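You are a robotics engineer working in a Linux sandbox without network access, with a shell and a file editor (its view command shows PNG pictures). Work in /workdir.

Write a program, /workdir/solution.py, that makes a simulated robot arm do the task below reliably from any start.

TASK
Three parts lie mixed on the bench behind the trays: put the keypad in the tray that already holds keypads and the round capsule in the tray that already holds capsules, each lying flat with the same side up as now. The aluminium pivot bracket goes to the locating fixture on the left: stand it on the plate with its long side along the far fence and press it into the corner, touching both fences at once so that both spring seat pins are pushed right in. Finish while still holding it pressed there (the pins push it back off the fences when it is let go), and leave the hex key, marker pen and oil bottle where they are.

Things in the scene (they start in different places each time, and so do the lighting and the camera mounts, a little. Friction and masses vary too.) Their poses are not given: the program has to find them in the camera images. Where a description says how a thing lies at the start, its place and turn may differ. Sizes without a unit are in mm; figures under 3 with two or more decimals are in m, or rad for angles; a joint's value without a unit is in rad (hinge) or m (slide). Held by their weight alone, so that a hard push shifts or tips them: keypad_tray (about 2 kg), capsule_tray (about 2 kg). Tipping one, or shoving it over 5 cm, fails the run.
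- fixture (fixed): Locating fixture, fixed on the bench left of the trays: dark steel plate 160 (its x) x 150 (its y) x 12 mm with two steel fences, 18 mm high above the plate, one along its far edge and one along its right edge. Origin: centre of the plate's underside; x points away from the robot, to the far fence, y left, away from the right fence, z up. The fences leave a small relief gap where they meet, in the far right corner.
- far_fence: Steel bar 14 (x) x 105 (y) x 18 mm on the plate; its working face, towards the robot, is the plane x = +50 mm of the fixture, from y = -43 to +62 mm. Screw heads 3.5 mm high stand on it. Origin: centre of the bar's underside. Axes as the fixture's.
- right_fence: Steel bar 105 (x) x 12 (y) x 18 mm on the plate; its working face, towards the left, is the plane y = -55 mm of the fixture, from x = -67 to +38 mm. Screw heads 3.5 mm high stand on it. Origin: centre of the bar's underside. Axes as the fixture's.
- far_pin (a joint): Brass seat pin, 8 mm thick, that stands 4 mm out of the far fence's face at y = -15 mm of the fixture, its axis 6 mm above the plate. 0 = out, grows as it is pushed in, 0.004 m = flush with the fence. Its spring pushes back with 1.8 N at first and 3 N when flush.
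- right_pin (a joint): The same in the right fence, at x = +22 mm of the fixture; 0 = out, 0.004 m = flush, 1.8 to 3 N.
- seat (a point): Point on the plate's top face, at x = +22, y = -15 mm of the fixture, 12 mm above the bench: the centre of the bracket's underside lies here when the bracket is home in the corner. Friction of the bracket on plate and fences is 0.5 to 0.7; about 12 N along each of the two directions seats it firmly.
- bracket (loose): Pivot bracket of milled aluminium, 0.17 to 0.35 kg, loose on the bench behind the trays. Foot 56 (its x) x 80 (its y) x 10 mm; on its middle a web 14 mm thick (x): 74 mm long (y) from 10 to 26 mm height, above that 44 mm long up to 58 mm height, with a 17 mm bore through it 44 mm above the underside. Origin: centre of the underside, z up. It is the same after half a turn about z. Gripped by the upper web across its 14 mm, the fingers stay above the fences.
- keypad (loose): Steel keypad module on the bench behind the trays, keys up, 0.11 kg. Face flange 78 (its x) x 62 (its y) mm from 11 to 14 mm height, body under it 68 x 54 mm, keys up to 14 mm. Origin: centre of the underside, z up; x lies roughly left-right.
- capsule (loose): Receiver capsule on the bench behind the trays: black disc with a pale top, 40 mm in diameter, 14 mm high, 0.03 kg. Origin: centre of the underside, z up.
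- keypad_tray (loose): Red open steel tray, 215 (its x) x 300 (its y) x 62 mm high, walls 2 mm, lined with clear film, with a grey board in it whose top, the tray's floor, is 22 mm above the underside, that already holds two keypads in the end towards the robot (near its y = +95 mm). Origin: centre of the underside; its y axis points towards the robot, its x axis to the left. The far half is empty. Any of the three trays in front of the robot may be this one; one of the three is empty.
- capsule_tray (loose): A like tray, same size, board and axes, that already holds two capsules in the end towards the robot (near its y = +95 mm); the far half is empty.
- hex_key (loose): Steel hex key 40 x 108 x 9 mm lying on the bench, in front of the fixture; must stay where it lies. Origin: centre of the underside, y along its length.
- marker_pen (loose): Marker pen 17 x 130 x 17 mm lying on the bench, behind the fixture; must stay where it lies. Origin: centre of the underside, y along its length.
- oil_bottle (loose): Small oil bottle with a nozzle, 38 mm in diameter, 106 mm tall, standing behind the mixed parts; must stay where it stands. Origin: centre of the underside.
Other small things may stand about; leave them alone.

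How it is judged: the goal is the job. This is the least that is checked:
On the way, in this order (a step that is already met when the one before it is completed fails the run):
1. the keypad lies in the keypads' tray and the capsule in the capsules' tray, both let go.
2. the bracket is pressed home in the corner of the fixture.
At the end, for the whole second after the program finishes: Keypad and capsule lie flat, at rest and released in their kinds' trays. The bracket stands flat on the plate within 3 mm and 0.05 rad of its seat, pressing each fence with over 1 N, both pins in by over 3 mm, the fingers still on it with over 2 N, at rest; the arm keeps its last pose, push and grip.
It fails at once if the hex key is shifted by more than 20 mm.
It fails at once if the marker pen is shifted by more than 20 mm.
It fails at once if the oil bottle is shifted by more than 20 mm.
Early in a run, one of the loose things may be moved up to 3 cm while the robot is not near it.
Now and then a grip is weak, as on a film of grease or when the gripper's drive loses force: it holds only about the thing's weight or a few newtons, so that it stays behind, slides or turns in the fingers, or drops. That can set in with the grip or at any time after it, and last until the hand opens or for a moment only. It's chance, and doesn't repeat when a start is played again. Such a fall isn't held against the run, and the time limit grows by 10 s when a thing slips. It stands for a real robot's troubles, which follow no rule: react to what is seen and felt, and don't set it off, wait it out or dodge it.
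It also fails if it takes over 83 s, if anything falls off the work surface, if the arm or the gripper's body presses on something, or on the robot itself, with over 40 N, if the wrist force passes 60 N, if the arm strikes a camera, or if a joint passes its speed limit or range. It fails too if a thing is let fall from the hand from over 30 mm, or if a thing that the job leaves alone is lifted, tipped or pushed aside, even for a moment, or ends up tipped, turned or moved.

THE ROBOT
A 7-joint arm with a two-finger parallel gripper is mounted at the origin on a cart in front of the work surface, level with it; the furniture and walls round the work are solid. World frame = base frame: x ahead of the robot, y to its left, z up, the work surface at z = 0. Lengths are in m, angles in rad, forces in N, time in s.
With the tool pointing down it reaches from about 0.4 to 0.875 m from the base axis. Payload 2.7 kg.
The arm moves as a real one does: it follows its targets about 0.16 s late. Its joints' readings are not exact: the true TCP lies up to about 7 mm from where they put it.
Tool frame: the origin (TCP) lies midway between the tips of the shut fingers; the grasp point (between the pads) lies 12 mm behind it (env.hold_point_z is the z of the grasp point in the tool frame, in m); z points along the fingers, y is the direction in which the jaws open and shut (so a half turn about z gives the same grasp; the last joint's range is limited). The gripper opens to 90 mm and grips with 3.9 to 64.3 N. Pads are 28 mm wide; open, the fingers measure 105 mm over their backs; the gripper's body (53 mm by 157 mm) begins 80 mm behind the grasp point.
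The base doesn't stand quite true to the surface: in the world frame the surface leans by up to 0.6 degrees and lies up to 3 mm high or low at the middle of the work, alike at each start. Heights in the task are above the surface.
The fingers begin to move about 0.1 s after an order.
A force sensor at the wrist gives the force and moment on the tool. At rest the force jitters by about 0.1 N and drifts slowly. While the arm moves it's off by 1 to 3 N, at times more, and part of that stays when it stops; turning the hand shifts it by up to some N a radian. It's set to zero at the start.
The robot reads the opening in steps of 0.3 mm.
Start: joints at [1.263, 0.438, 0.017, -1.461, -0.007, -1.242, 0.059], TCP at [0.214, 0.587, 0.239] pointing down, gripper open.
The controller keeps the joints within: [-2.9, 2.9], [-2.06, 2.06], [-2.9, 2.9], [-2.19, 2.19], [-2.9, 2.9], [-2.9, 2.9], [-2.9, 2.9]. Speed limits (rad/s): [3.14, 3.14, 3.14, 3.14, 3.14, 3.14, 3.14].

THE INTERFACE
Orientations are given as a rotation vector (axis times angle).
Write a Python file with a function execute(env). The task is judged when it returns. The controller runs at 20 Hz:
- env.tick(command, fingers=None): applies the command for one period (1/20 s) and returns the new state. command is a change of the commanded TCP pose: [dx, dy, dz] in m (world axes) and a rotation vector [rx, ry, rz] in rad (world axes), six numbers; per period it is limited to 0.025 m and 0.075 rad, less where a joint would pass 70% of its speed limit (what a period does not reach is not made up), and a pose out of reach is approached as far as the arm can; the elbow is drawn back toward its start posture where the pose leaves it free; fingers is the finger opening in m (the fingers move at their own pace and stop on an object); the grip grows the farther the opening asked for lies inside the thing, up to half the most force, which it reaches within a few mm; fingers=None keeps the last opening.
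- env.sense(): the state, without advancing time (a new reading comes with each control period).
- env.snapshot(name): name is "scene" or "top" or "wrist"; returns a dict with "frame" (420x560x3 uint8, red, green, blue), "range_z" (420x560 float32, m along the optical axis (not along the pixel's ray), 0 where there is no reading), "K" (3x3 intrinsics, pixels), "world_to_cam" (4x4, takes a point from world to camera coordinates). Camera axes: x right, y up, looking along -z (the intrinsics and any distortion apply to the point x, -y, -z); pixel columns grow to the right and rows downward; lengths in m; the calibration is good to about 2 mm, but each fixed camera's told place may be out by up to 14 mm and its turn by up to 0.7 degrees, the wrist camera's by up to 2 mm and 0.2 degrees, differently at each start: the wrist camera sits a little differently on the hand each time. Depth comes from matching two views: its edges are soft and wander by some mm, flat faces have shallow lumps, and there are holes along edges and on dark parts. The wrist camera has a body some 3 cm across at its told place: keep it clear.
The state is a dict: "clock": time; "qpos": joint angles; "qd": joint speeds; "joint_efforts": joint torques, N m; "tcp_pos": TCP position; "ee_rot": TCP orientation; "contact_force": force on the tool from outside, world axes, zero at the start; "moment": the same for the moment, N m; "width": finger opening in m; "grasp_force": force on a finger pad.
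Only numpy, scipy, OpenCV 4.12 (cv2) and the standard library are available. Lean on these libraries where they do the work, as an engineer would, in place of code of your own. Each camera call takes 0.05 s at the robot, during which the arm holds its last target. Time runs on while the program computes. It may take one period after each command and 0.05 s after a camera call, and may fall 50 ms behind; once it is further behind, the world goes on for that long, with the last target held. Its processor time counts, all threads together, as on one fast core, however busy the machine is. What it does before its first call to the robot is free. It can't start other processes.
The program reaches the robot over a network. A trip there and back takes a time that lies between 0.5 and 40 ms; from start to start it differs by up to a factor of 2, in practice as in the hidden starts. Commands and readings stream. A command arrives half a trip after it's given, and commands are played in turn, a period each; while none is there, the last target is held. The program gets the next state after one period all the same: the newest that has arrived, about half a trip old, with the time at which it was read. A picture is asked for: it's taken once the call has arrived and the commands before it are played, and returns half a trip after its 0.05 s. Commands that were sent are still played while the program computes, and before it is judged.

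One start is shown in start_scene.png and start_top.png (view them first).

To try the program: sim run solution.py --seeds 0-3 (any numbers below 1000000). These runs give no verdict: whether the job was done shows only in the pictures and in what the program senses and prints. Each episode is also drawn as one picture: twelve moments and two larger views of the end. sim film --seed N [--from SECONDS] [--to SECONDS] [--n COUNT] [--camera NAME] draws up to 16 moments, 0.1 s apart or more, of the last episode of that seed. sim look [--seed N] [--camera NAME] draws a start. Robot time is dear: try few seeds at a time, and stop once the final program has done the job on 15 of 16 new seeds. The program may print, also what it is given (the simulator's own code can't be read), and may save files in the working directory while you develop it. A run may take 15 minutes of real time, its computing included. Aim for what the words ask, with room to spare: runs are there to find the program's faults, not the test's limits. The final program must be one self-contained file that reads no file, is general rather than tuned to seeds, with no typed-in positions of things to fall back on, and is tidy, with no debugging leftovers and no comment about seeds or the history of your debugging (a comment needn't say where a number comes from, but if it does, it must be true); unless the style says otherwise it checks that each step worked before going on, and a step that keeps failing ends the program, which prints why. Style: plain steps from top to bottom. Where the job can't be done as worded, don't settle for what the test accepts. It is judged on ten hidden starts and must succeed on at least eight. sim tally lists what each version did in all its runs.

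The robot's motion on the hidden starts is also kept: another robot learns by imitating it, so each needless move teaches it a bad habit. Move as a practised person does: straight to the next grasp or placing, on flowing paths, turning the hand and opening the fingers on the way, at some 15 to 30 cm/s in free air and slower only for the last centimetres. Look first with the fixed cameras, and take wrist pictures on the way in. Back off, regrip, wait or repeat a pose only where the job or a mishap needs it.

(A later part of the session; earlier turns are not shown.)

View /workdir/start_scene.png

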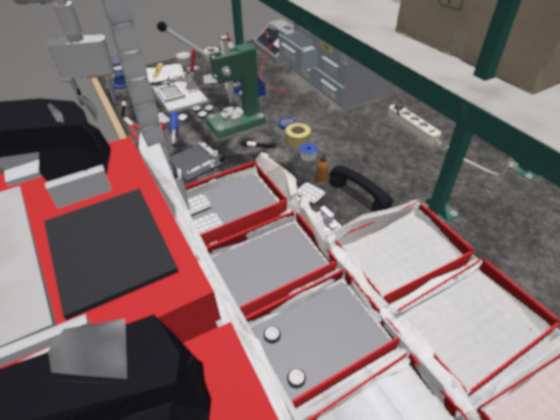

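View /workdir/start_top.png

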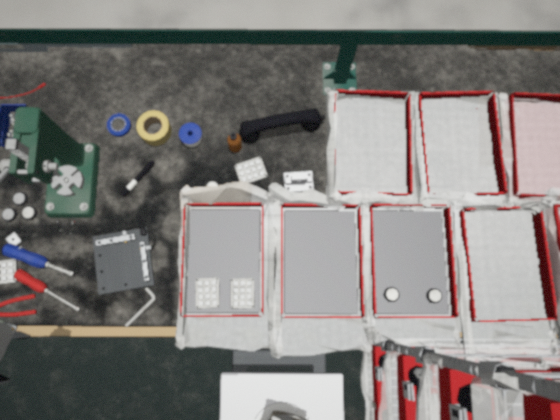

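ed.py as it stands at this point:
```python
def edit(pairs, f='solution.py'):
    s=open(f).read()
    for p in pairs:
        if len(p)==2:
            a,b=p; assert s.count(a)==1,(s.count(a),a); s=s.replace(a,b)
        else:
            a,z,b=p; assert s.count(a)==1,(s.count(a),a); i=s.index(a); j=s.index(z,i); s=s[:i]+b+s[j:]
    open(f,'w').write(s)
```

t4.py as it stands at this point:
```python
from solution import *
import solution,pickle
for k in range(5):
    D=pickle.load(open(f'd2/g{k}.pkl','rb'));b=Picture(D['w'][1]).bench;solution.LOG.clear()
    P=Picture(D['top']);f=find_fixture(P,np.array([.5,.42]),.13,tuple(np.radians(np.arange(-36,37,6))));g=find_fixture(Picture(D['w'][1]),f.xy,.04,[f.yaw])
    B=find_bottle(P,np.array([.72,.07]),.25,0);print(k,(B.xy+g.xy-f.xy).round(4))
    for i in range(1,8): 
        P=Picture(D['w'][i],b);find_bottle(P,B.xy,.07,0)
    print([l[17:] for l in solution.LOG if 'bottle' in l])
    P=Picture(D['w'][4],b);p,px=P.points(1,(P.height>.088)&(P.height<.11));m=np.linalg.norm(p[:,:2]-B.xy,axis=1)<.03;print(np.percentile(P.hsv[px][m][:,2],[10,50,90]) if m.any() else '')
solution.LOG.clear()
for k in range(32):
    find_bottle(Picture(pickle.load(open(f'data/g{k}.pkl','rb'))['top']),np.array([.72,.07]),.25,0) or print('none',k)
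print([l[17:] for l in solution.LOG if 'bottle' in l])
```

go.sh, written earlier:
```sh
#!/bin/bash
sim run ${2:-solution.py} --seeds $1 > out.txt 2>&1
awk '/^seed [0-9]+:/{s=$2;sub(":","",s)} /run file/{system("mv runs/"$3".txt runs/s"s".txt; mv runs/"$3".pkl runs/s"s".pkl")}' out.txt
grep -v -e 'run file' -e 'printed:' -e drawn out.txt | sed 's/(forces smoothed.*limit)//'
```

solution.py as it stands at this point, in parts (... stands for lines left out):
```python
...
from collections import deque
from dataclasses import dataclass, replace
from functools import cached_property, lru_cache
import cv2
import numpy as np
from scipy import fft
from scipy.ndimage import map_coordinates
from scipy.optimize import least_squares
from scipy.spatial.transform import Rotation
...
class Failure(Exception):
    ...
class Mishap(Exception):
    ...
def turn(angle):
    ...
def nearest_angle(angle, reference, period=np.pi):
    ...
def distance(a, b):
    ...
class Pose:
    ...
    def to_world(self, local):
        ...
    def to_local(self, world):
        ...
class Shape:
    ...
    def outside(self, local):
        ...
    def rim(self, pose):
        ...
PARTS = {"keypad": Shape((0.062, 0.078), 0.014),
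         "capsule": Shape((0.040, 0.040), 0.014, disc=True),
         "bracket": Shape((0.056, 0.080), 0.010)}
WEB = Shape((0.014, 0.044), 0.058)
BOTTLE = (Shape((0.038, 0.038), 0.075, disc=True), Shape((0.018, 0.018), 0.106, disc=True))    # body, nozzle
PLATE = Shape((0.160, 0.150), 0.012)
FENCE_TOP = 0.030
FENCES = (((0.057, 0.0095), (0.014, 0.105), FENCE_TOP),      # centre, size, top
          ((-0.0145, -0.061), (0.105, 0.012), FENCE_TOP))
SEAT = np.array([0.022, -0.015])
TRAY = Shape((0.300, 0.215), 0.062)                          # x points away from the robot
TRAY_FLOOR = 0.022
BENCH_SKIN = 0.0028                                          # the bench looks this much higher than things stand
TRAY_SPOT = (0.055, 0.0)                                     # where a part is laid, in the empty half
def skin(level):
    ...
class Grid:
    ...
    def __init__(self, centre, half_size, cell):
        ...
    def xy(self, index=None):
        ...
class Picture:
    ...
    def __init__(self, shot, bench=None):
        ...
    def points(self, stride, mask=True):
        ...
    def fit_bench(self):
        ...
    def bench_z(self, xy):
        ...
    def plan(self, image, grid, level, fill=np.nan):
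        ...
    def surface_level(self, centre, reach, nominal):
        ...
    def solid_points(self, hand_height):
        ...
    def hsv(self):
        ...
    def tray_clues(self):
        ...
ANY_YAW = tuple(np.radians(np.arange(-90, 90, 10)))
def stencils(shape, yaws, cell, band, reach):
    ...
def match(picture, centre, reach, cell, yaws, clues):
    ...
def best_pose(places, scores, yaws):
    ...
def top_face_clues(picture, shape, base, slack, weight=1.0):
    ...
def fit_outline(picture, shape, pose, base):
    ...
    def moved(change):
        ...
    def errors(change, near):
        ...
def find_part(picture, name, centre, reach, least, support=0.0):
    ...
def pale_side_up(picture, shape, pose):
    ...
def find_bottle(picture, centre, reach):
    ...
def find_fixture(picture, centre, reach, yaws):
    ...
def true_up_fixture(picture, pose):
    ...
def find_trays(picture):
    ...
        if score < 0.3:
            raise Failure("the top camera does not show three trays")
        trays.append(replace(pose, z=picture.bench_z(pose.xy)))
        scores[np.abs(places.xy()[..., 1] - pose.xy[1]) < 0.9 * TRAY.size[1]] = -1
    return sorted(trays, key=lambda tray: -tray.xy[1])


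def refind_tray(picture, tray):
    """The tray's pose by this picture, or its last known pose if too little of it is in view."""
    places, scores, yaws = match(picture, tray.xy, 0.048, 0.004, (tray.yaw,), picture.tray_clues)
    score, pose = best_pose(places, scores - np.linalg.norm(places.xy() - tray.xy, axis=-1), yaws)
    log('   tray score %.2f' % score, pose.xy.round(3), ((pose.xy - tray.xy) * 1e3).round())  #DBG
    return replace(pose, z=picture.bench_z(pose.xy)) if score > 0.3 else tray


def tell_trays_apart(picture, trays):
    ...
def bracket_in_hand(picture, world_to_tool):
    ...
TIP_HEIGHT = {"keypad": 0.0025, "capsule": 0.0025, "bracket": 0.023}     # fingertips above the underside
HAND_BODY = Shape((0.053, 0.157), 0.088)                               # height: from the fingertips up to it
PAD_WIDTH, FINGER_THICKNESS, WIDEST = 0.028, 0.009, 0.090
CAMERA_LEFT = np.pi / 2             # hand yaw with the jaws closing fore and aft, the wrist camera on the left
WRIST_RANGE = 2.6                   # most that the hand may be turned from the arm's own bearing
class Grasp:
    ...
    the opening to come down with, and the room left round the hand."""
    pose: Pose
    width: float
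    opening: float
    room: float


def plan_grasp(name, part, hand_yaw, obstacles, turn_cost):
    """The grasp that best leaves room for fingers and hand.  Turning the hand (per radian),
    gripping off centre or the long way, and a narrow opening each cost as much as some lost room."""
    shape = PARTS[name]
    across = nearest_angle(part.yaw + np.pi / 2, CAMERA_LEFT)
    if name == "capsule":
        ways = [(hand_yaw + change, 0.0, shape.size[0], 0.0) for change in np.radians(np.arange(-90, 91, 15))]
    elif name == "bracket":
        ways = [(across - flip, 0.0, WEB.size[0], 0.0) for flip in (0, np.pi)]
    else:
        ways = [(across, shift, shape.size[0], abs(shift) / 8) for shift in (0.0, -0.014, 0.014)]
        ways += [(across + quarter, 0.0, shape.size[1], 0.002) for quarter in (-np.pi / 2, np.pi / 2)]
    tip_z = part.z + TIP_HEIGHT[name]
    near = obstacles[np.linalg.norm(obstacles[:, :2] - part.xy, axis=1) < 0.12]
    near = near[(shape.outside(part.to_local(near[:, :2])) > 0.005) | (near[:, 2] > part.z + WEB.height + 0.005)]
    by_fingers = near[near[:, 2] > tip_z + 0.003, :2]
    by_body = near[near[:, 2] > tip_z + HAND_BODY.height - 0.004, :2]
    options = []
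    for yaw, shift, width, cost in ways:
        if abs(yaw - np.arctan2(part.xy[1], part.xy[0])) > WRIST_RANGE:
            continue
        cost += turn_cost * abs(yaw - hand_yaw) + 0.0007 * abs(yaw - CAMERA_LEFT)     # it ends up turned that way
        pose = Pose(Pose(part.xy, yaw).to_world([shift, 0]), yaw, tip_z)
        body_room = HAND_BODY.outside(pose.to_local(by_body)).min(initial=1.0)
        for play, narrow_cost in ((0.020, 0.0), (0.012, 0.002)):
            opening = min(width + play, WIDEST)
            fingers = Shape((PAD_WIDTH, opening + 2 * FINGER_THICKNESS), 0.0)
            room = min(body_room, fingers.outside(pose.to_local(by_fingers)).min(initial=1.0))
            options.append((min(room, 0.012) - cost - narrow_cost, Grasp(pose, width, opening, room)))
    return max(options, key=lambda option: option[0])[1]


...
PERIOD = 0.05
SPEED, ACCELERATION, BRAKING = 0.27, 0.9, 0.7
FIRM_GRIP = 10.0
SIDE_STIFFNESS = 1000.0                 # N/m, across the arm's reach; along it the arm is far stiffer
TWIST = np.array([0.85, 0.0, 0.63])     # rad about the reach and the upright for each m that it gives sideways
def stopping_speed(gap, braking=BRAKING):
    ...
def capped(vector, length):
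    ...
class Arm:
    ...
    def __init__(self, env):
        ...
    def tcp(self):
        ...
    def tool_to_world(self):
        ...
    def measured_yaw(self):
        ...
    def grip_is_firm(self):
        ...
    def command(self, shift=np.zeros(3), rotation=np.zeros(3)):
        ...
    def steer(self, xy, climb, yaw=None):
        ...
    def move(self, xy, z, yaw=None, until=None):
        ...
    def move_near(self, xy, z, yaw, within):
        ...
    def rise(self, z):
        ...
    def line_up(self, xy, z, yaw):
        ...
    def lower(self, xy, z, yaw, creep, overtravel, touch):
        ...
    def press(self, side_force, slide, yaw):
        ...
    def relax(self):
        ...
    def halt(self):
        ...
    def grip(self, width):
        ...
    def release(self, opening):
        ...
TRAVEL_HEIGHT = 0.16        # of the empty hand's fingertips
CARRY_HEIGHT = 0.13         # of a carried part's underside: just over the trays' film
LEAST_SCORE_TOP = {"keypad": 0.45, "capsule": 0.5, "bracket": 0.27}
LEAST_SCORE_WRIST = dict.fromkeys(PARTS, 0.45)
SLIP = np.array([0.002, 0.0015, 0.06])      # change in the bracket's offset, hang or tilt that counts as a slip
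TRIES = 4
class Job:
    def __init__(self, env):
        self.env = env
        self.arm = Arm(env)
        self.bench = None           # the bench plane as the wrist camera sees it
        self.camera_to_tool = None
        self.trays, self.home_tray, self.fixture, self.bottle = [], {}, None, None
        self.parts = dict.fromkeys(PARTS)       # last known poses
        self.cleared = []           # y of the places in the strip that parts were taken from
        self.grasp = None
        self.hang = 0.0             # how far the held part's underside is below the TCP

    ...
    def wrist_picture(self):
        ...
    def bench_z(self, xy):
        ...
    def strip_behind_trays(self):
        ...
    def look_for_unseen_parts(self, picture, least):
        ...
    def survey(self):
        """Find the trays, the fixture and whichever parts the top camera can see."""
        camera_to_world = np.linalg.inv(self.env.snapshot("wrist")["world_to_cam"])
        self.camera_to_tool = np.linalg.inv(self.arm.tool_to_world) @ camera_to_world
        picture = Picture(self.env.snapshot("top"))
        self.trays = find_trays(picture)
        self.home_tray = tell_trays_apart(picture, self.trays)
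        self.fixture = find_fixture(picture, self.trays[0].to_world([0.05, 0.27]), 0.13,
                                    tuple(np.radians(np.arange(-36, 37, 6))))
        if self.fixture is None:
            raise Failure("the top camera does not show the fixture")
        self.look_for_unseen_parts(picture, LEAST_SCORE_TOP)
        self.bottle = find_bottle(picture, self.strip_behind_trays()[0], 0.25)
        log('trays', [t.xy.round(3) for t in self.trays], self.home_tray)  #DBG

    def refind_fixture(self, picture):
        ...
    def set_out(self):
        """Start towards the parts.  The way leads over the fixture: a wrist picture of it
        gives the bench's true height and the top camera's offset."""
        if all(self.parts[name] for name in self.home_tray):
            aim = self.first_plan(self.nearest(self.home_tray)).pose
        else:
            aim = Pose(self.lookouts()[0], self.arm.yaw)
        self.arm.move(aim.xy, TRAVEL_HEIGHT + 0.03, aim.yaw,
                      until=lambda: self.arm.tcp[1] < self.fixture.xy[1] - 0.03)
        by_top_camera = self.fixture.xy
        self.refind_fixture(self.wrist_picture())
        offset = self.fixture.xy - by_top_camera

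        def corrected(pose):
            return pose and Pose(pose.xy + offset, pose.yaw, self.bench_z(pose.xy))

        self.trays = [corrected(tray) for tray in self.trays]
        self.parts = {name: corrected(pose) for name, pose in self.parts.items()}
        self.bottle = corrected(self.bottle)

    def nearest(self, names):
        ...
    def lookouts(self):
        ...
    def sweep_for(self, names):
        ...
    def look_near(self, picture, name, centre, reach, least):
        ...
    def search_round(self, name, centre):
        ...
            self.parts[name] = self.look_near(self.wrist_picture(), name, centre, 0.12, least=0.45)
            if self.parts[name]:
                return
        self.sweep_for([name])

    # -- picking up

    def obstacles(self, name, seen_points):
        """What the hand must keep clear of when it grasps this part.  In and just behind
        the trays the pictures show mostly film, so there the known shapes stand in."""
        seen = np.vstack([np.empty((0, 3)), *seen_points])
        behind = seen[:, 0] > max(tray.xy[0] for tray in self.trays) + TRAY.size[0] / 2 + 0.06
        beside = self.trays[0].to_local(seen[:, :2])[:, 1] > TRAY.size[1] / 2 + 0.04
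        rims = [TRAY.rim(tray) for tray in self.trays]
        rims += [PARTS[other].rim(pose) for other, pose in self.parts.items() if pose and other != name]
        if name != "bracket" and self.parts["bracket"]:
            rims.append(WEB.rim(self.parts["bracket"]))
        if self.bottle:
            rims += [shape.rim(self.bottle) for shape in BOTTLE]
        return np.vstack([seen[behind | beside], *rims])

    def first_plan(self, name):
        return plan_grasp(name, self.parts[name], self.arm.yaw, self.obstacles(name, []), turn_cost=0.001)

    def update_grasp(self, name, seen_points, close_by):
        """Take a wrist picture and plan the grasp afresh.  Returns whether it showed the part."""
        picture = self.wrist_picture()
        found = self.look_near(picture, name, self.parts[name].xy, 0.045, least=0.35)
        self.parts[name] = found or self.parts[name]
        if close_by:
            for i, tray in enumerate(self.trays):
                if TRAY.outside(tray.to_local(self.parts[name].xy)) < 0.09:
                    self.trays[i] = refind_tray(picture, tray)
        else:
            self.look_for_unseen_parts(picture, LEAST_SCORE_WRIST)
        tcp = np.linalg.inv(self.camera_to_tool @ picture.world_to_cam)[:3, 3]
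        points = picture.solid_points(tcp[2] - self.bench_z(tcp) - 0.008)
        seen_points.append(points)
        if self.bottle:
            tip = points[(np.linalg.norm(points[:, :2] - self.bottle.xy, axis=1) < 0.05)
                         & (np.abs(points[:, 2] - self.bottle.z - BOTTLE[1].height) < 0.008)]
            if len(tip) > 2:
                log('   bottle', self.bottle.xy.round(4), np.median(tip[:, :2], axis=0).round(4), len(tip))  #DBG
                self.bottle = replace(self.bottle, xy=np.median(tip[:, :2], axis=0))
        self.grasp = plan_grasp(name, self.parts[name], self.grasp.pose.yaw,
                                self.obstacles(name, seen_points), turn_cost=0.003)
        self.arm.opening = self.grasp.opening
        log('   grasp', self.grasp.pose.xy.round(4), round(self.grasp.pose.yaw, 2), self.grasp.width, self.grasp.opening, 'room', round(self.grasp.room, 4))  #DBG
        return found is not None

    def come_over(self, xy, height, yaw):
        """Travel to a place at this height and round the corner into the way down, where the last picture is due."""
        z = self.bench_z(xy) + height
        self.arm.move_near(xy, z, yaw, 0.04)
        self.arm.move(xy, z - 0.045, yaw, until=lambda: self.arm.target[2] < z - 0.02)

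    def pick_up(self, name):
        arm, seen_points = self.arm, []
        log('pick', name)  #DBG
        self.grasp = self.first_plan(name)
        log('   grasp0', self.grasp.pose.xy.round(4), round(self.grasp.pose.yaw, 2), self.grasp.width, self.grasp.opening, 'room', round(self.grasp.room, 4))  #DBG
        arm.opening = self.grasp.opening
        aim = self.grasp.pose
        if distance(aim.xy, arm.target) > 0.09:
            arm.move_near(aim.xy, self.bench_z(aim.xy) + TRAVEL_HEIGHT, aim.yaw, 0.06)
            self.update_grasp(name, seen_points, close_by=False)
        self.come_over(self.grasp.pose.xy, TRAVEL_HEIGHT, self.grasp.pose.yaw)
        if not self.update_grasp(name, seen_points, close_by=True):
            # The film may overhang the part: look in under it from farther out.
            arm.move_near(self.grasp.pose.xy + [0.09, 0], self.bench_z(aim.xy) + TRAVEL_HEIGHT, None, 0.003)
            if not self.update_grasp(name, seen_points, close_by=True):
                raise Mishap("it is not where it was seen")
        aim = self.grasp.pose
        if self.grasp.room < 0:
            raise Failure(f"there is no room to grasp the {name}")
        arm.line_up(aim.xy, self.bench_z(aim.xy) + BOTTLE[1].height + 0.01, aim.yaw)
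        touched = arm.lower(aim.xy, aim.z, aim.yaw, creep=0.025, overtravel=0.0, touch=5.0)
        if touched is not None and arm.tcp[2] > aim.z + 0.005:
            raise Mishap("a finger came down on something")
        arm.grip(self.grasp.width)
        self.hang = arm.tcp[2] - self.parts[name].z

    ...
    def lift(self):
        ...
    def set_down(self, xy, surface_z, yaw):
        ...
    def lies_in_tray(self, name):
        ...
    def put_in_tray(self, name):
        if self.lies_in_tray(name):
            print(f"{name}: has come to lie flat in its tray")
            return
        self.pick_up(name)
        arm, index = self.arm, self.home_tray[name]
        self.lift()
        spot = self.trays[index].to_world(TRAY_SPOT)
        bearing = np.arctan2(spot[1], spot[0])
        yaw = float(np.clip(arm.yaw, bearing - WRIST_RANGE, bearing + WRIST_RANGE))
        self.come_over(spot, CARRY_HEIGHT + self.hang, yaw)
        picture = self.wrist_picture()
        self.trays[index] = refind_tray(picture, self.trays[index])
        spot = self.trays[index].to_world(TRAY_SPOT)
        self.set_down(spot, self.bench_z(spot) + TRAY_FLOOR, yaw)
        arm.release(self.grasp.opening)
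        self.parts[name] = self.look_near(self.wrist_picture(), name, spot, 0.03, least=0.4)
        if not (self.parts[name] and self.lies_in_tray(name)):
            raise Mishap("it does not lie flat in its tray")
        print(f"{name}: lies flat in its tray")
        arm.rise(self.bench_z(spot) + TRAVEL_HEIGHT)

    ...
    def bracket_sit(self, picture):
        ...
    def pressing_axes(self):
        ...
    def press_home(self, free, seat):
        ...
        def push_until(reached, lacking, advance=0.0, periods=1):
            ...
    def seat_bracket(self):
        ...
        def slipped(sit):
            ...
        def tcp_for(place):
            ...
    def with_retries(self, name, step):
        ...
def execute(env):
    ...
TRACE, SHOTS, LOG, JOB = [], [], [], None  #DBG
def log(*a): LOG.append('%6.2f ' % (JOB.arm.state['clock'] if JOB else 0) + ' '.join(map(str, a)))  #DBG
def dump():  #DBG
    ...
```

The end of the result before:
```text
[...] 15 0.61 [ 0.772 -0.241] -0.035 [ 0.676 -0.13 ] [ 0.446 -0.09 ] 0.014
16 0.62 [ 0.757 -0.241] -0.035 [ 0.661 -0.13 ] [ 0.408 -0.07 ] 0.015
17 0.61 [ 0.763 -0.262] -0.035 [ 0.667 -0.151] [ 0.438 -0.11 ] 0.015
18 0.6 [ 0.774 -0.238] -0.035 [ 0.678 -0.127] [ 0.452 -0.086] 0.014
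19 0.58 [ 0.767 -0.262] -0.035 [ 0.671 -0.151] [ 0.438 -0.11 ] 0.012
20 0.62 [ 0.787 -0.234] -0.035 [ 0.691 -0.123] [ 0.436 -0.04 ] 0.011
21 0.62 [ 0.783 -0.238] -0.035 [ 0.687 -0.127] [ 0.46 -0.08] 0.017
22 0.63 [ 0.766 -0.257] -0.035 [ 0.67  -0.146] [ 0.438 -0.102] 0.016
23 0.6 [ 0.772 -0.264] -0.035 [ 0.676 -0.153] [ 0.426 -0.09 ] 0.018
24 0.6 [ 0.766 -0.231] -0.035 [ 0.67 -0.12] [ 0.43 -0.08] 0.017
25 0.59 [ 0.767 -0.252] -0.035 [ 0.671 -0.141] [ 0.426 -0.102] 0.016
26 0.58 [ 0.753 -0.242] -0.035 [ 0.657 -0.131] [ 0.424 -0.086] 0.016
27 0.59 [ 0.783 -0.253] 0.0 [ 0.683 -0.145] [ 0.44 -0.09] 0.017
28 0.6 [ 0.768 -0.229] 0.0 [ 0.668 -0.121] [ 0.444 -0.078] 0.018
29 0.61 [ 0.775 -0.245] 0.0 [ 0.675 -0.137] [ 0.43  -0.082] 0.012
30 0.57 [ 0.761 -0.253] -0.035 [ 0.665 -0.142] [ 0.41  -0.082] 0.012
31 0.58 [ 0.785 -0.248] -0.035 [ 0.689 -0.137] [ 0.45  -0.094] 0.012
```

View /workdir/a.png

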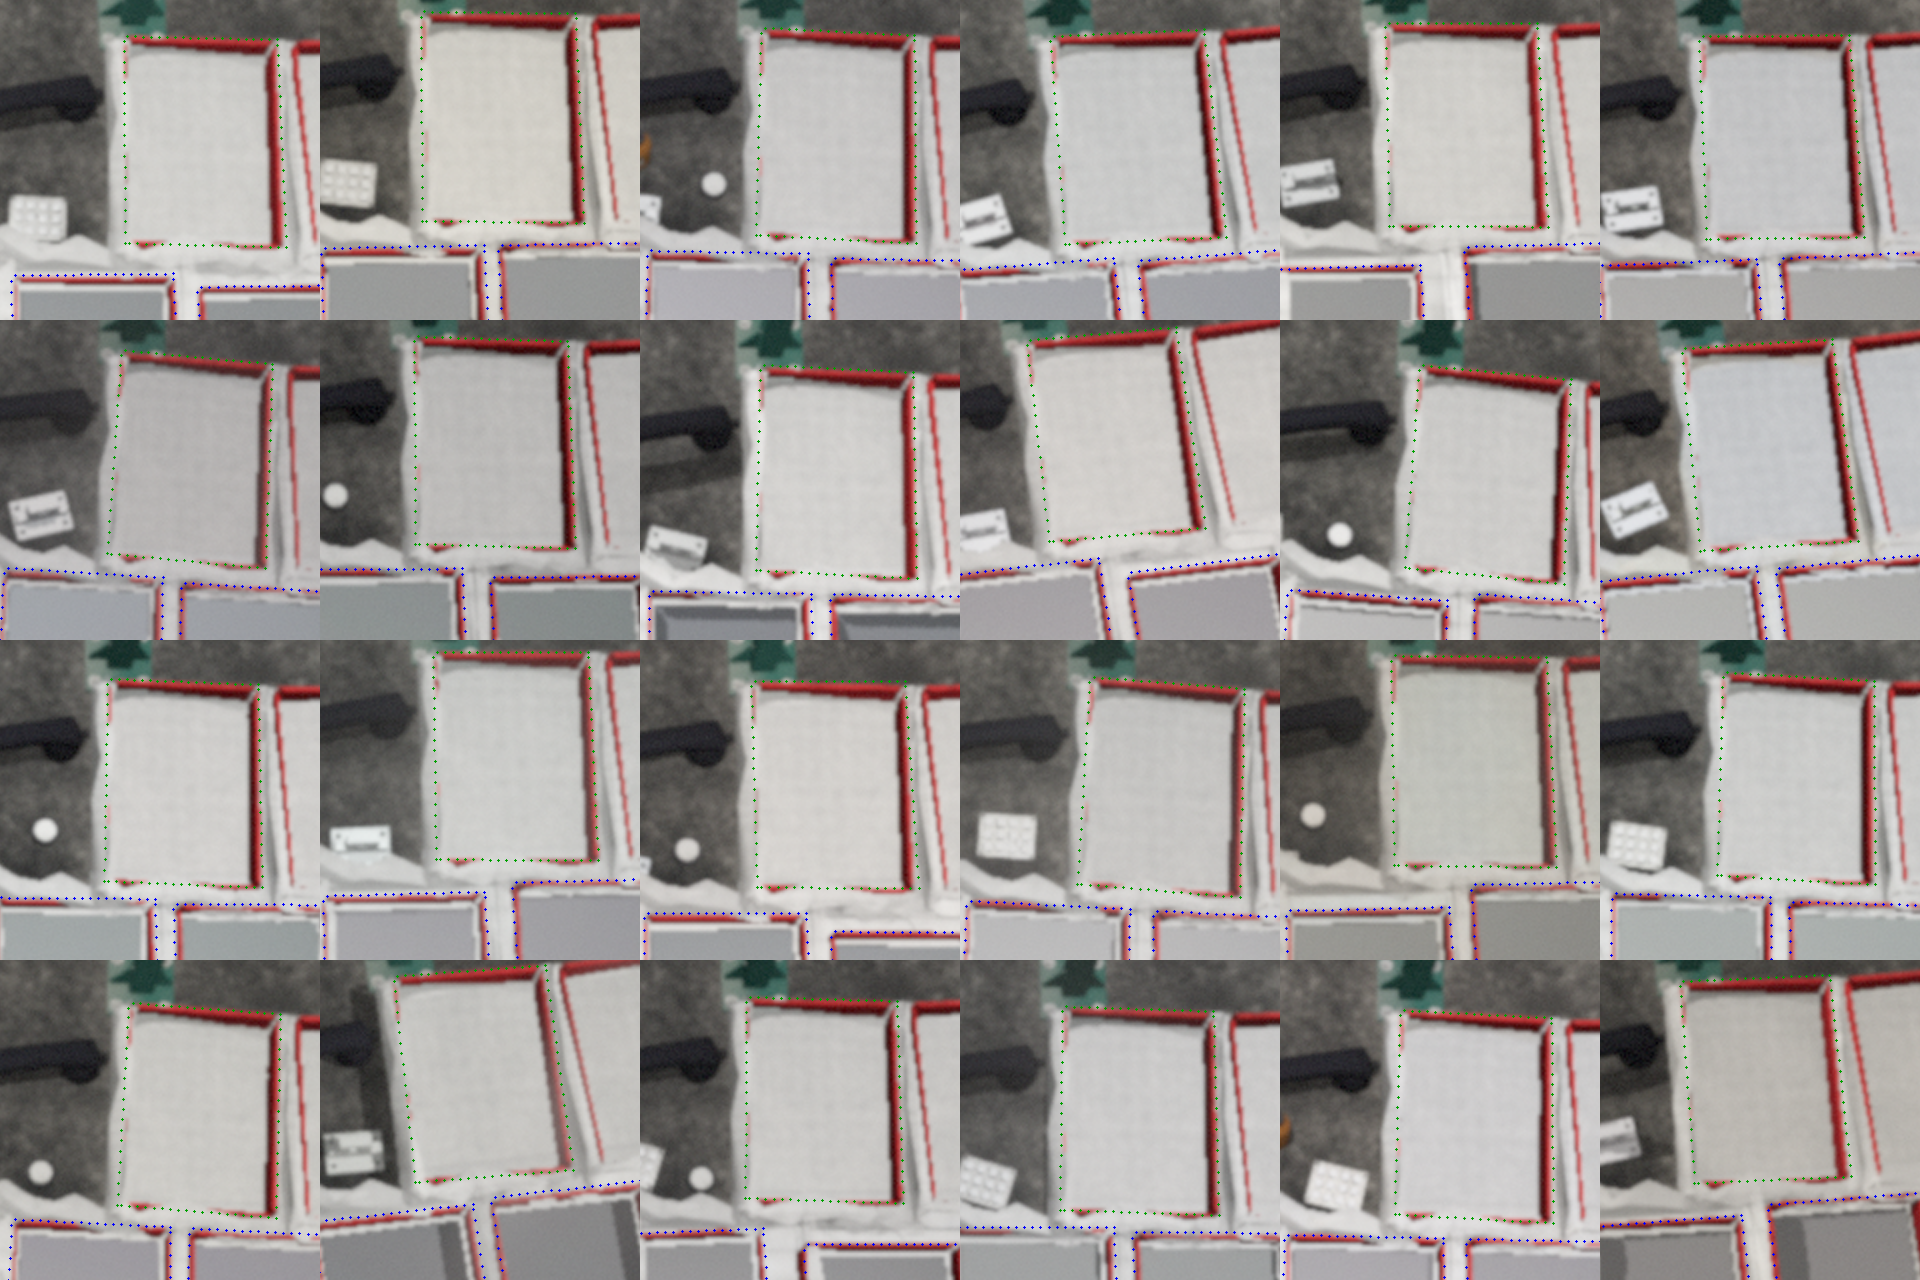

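```bash
cd /workdir && cat > e1.py <<'E'
from ed import edit
edit([
('''def refind_tray(picture, tray):''',
'''def find_spare_tray(picture, trays):
    """The tray in the second row that borders the mixed parts on their right, or None."""
    rim = picture.tray_clues[0]
    red_beyond_rim = (TRAY, (0.005, 0.012), TRAY.height, -0.7 * rim[3])
    behind = (trays[1].xy + trays[2].xy) / 2 + [TRAY.size[0] + 0.03, 0]
    score, pose = best_pose(*match(picture, behind, (0.06, 0.1), 0.004,
                                   tuple(np.radians(np.arange(-6, 7, 2))), [rim, red_beyond_rim]))
    log('   spare tray %.2f' % score, pose.xy.round(3), round(pose.yaw, 3))  #DBG
    return replace(pose, z=picture.bench_z(pose.xy)) if score > 0.3 else None


def refind_tray(picture, tray):'''),
('''def plan_grasp(name, part, hand_yaw, obstacles, turn_cost):
    """The grasp that best leaves room for fingers and hand.  Turning the hand (per radian),
    gripping off centre or the long way, and a narrow opening each cost as much as some lost room."""''',
'''def plan_grasp(name, part, hand_yaw, obstacles, blocked_yaws, turn_cost):
    """The grasp that best leaves room for fingers and hand.  Turning the hand (per radian), gripping off centre
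    or the long way, a narrow opening and a yaw at which a finger was blocked each cost as much as some lost room."""'''),
('''        pose = Pose(Pose(part.xy, yaw).to_world([shift, 0]), yaw, tip_z)
''','''        cost += 0.02 * sum(abs(nearest_angle(blocked, yaw) - yaw) < 0.7 for blocked in blocked_yaws)
        pose = Pose(Pose(part.xy, yaw).to_world([shift, 0]), yaw, tip_z)
'''),
('''        self.trays, self.home_tray, self.fixture, self.bottle = [], {}, None, None
''','''        self.trays, self.home_tray = [], {}
        self.spare_tray, self.fixture, self.bottle = None, None, None
'''),
('''        self.grasp = None
''','''        self.grasp = None
        self.blocked_yaws = {name: [] for name in PARTS}        # at which a finger came down on a rim
'''),
('''        self.home_tray = tell_trays_apart(picture, self.trays)
''','''        self.home_tray = tell_trays_apart(picture, self.trays)
        self.spare_tray = find_spare_tray(picture, self.trays)
'''),
('''        self.bottle = corrected(self.bottle)
''','''        self.spare_tray, self.bottle = corrected(self.spare_tray), corrected(self.bottle)
'''),
('''    def obstacles(self, name, seen_points):''','''    def all_trays(self):
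        return self.trays + ([self.spare_tray] if self.spare_tray else [])

    def obstacles(self, name, seen_points):'''),
('''rims = [TRAY.rim(tray) for tray in self.trays]''','''rims = [TRAY.rim(tray) for tray in self.all_trays()]'''),
('''        return plan_grasp(name, self.parts[name], self.arm.yaw, self.obstacles(name, []), turn_cost=0.001)''',
'''        return plan_grasp(name, self.parts[name], self.arm.yaw, self.obstacles(name, []),
                          self.blocked_yaws[name], turn_cost=0.001)'''),
('''        self.grasp = plan_grasp(name, self.parts[name], self.grasp.pose.yaw,
                                self.obstacles(name, seen_points), turn_cost=0.003)''',
'''        self.grasp = plan_grasp(name, self.parts[name], self.grasp.pose.yaw, self.obstacles(name, seen_points),
                                self.blocked_yaws[name], turn_cost=0.003)'''),
('''    def pick_up(self, name):
''','''    def feel_past_rims(self, name):
        """Where a finger will pass close by a tray's rim, go slowly until the tips are below it."""
        aim = self.grasp.pose
        to_wall = min(abs(TRAY.outside(tray.to_local(aim.xy))) for tray in self.all_trays())
        if self.grasp.room > 0.01 or to_wall > self.grasp.opening / 2 + 0.03:
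            return
        over_rim = self.bench_z(aim.xy) + TRAY.height + 0.004
        log('   feel', round(to_wall, 4))  #DBG
        if self.arm.lower(aim.xy, over_rim, aim.yaw, creep=0.022, overtravel=0.013, touch=4.0) is not None:
            self.blocked_yaws[name].append(aim.yaw)
            raise Mishap("a finger came down on a tray's rim")

    def pick_up(self, name):
'''),
('''        if self.grasp.room < 0:''','''        if self.grasp.room < -0.006:'''),
('''        touched = arm.lower(aim.xy, aim.z''','''        self.feel_past_rims(name)
        touched = arm.lower(aim.xy, aim.z'''),
('''        self.set_down(spot, self.bench_z(spot) + TRAY_FLOOR, yaw)
''','''        floor = self.bench_z(spot) + TRAY_FLOOR
        self.set_down(spot, floor, yaw)
        if arm.tcp[2] < floor + self.hang - 0.0035:
            # The part has slid up in the fingers, whose tips would drag the tray as they open.
            arm.move(spot, arm.tcp[2] + 0.003)
'''),
])
E
python3 e1.py && ./go.sh 104 && grep -v push runs/s104.txt
```

```text
seed 104: ran (28.78 s)
  peaks : {'wrist_N': 31.64, 'joint_speed': 0.26}
    capsule: lies flat in its tray
    keypad: lies flat in its tray
    bracket: held home with 19 N towards the far fence and 18 N towards the right one
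1 run
  0.00    spare tray 0.60 [ 0.761 -0.241] -0.035
  0.00    fixture score 0.73
  0.00    find bracket support 0.0 score 0.60 [0.669 0.114]
  0.00      -> [0.6687 0.1133] 0.052 -0.0098
  0.00    find keypad support 0.0 score 0.62 [0.66  0.234]
  0.00      -> [0.6575 0.2326] 0.245 -0.0089
  0.00    find capsule support 0.0 score 0.38 [ 0.639 -0.075]
  0.00 trays [array([0.438, 0.174]), array([ 0.438, -0.09 ]), array([ 0.408, -0.336])] {'keypad': 0, 'capsule': 2}
  1.44   picture [0.393 0.394 0.22 ]
  1.44    fixture score 0.79
  1.44      -> [0.5035 0.4178] -0.1656 -0.1659 0.0078 4878
  3.02   picture [0.67  0.097 0.198]
  3.02    find capsule support 0.0 score 0.33 [0.77  0.143]
  3.45   picture [0.712 0.035 0.193]
  3.45    find capsule support 0.0 score 0.32 [0.77  0.143]
  3.83   picture [ 0.716 -0.034  0.192]
  3.83    find capsule support 0.0 score 0.90 [ 0.644 -0.103]
  3.83      -> [ 0.6448 -0.1054] 0.0 0.0053
  3.83 pick capsule
  3.83    grasp0 [ 0.6448 -0.1054] 1.48 0.04 0.052000000000000005 room 0.0032
  4.42   picture [ 0.679 -0.113  0.166]
  4.42    find capsule support 0.0 score 0.86 [ 0.645 -0.105]
  4.42      -> [ 0.6446 -0.1057] -0.0 0.0049
  4.42    tray score 0.49 [ 0.479 -0.105] [24. -8.]
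  4.42    grasp [ 0.6446 -0.1057] 1.48 0.04 0.06 room 0.0099
  4.42    feel 0.0151
  6.70    grip 0.039 32.2 [ 0.6449 -0.1051  0.0094] [0.2 0.8 0.4]
  8.45   picture [ 0.506 -0.309  0.138]
  8.45    tray score 0.70 [ 0.417 -0.351] [-8. -8.]
  9.83    set down -0.0 [-0.198015    0.27599701 -0.25033228] [-1.   1.3  8.8]
 10.08   picture [ 0.473 -0.35   0.03 ]
 10.08    find capsule support 0.022 score 0.65 [ 0.475 -0.348]
 10.08      -> [ 0.4733 -0.3498] 0.0 0.0256
 10.67 pick keypad
 10.67    grasp0 [0.675  0.2253] 1.82 0.062 0.082 room 0.0177
 12.87   picture [0.64  0.127 0.173]
 12.87    find keypad support 0.0 score 0.90 [0.681 0.225]
 12.87      -> [0.679  0.2233] 0.221 0.0067
 12.87    bottle [0.7701 0.1455] [0.7723 0.1434] 5
 12.87    grasp [0.679  0.2233] 1.79 0.062 0.082 room 0.0217
 13.20   picture [0.664 0.19  0.17 ]
 13.20    find keypad support 0.0 score 0.97 [0.682 0.223]
 13.20      -> [0.6793 0.2234] 0.231 0.007
 13.20    tray score 0.55 [0.451 0.163] [-4. -4.]
 13.20    grasp [0.6793 0.2234] 1.8 0.062 0.082 room 0.026
 14.53    grip 0.0614 32.1 [0.6798 0.2236 0.0122] [ 0.1  0.8 -0.5]
 15.93   picture [0.537 0.174 0.141]
 15.93    tray score 0.75 [0.459 0.167] [8. 4.]
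 17.36    set down -0.9 [ 0.26944813  0.96741244 -0.93743733] [-1.1  1.6  9.6]
 17.61   picture [0.514 0.167 0.033]
 17.61    find keypad support 0.022 score 0.62 [0.517 0.173]
 17.61      -> [0.5147 0.1677] 0.217 0.0278
 18.19 pick bracket
 18.19    grasp0 [0.6862 0.1061] 1.62 0.014 0.034 room 0.0458
 18.79   picture [0.585 0.146 0.17 ]
 18.79    find bracket support 0.0 score 0.55 [0.686 0.106]
 18.79      -> [0.6888 0.1022] -0.079 0.0063
 18.79    bottle [0.7723 0.1434] [0.7725 0.143 ] 4
 18.79    grasp [0.6888 0.1022] 1.49 0.014 0.034 room 0.0119
 19.18   picture [0.658 0.115 0.169]
 19.18    find bracket support 0.0 score 0.75 [0.689 0.105]
 19.18      -> [0.6898 0.1017] -0.07 0.0063
 19.18    tray score 0.65 [0.451 0.167] [-8.  0.]
 19.18    bottle [0.7725 0.143 ] [0.7733 0.1427] 7
 19.18    grasp [0.6898 0.1017] 1.5 0.014 0.034 room 0.0114
 20.41    grip 0.014 32.1 [0.6905 0.1021 0.0318] [-1.5  0.7  4.2]
 20.41   picture [0.69  0.102 0.032]
 20.41    sit [-0.0005  0.0256  0.0203] 0.0255
 22.28   picture [0.559 0.328 0.163]
 22.28    fixture score 0.78
 22.28      -> [0.5035 0.4171] -0.1662 -0.1658 0.0073 4012
 22.28    sit [-0.0005  0.0257  0.0224] 0.0255
 23.87    set down 0.4 [ 0.23140185  0.56089347 -3.3870417 ] [-1.1 -0.5  4.4]
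 27.32   picture [0.522 0.4   0.045]
 27.32    sit [-0.0001  0.0255  0.0236] 0.0255
```

```bash
cd /workdir && grep -h "tray score" runs/s*.txt | awk '{$1="";print}' | sort -k3 -n | head -100 | column -c 200; cat > t4.py <<'E'
from solution import *
import pickle
D=pickle.load(open('runs/s104.pkl','rb'))
P=Picture(D['shots'][4][0],D['bench'])
t=Pose(np.array([.4555,-.0972]),0.0)
np.set_printoptions(linewidth=200)
for yaw in (-.04,0,.04):
  places,sc,_=match(P,t.xy,.048,.004,(yaw,),P.tray_clues)
  print(yaw,(sc.max(1)*100).round().astype(int),sc.argmax(1))
I=cv2.resize(P.colour[...,::-1],None,fx=2,fy=2,interpolation=cv2.INTER_CUBIC)
def draw(sh,p,c):
    q=np.c_[sh.rim(p),np.ones(len(sh.rim(p)))]@P.projection.T
    for u,v in (2*q[:,:2]/q[:,2:]+.5).round().astype(int): cv2.circle(I,(u,v),2,c,-1)
z=P.bench_z(t.xy)
draw(TRAY,replace(t,z=z),(255,0,0));draw(TRAY,Pose(np.array([.479,-.105]),0,z),(0,200,255));draw(TRAY,Pose(np.array([.7785,-.248]),-.035,z),(0,160,0))
cv2.imwrite('a.png',I)
E
python3 t4.py
```

View /workdir/a.png

```text
-0.04 [43 44 45 46 47 48 48 48 49 49 49 49 49 49 49 49 49 50 52 52 48 44 42 39 37] [11 11 11 11 11 11 11 10 10 10 10 10 10 10 10 10 10 10 10 10 10 10 10 10 10]
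0 [40 41 42 43 44 45 46 47 47 48 48 48 47 47 47 47 48 51 52 50 46 43 40 37 35] [10 10 10 10 10 10 10 10 10 10 10 10 10 10 10 10 10 10 10 10 10 10 10 10 10]
0.04 [42 43 44 45 46 47 48 48 48 49 49 49 49 48 48 49 50 51 50 48 46 43 40 38 35] [9 9 9 9 9 9 9 9 9 9 9 9 9 9 9 9 9 9 9 9 9 9 9 9 9]
bash: column: command not found
```

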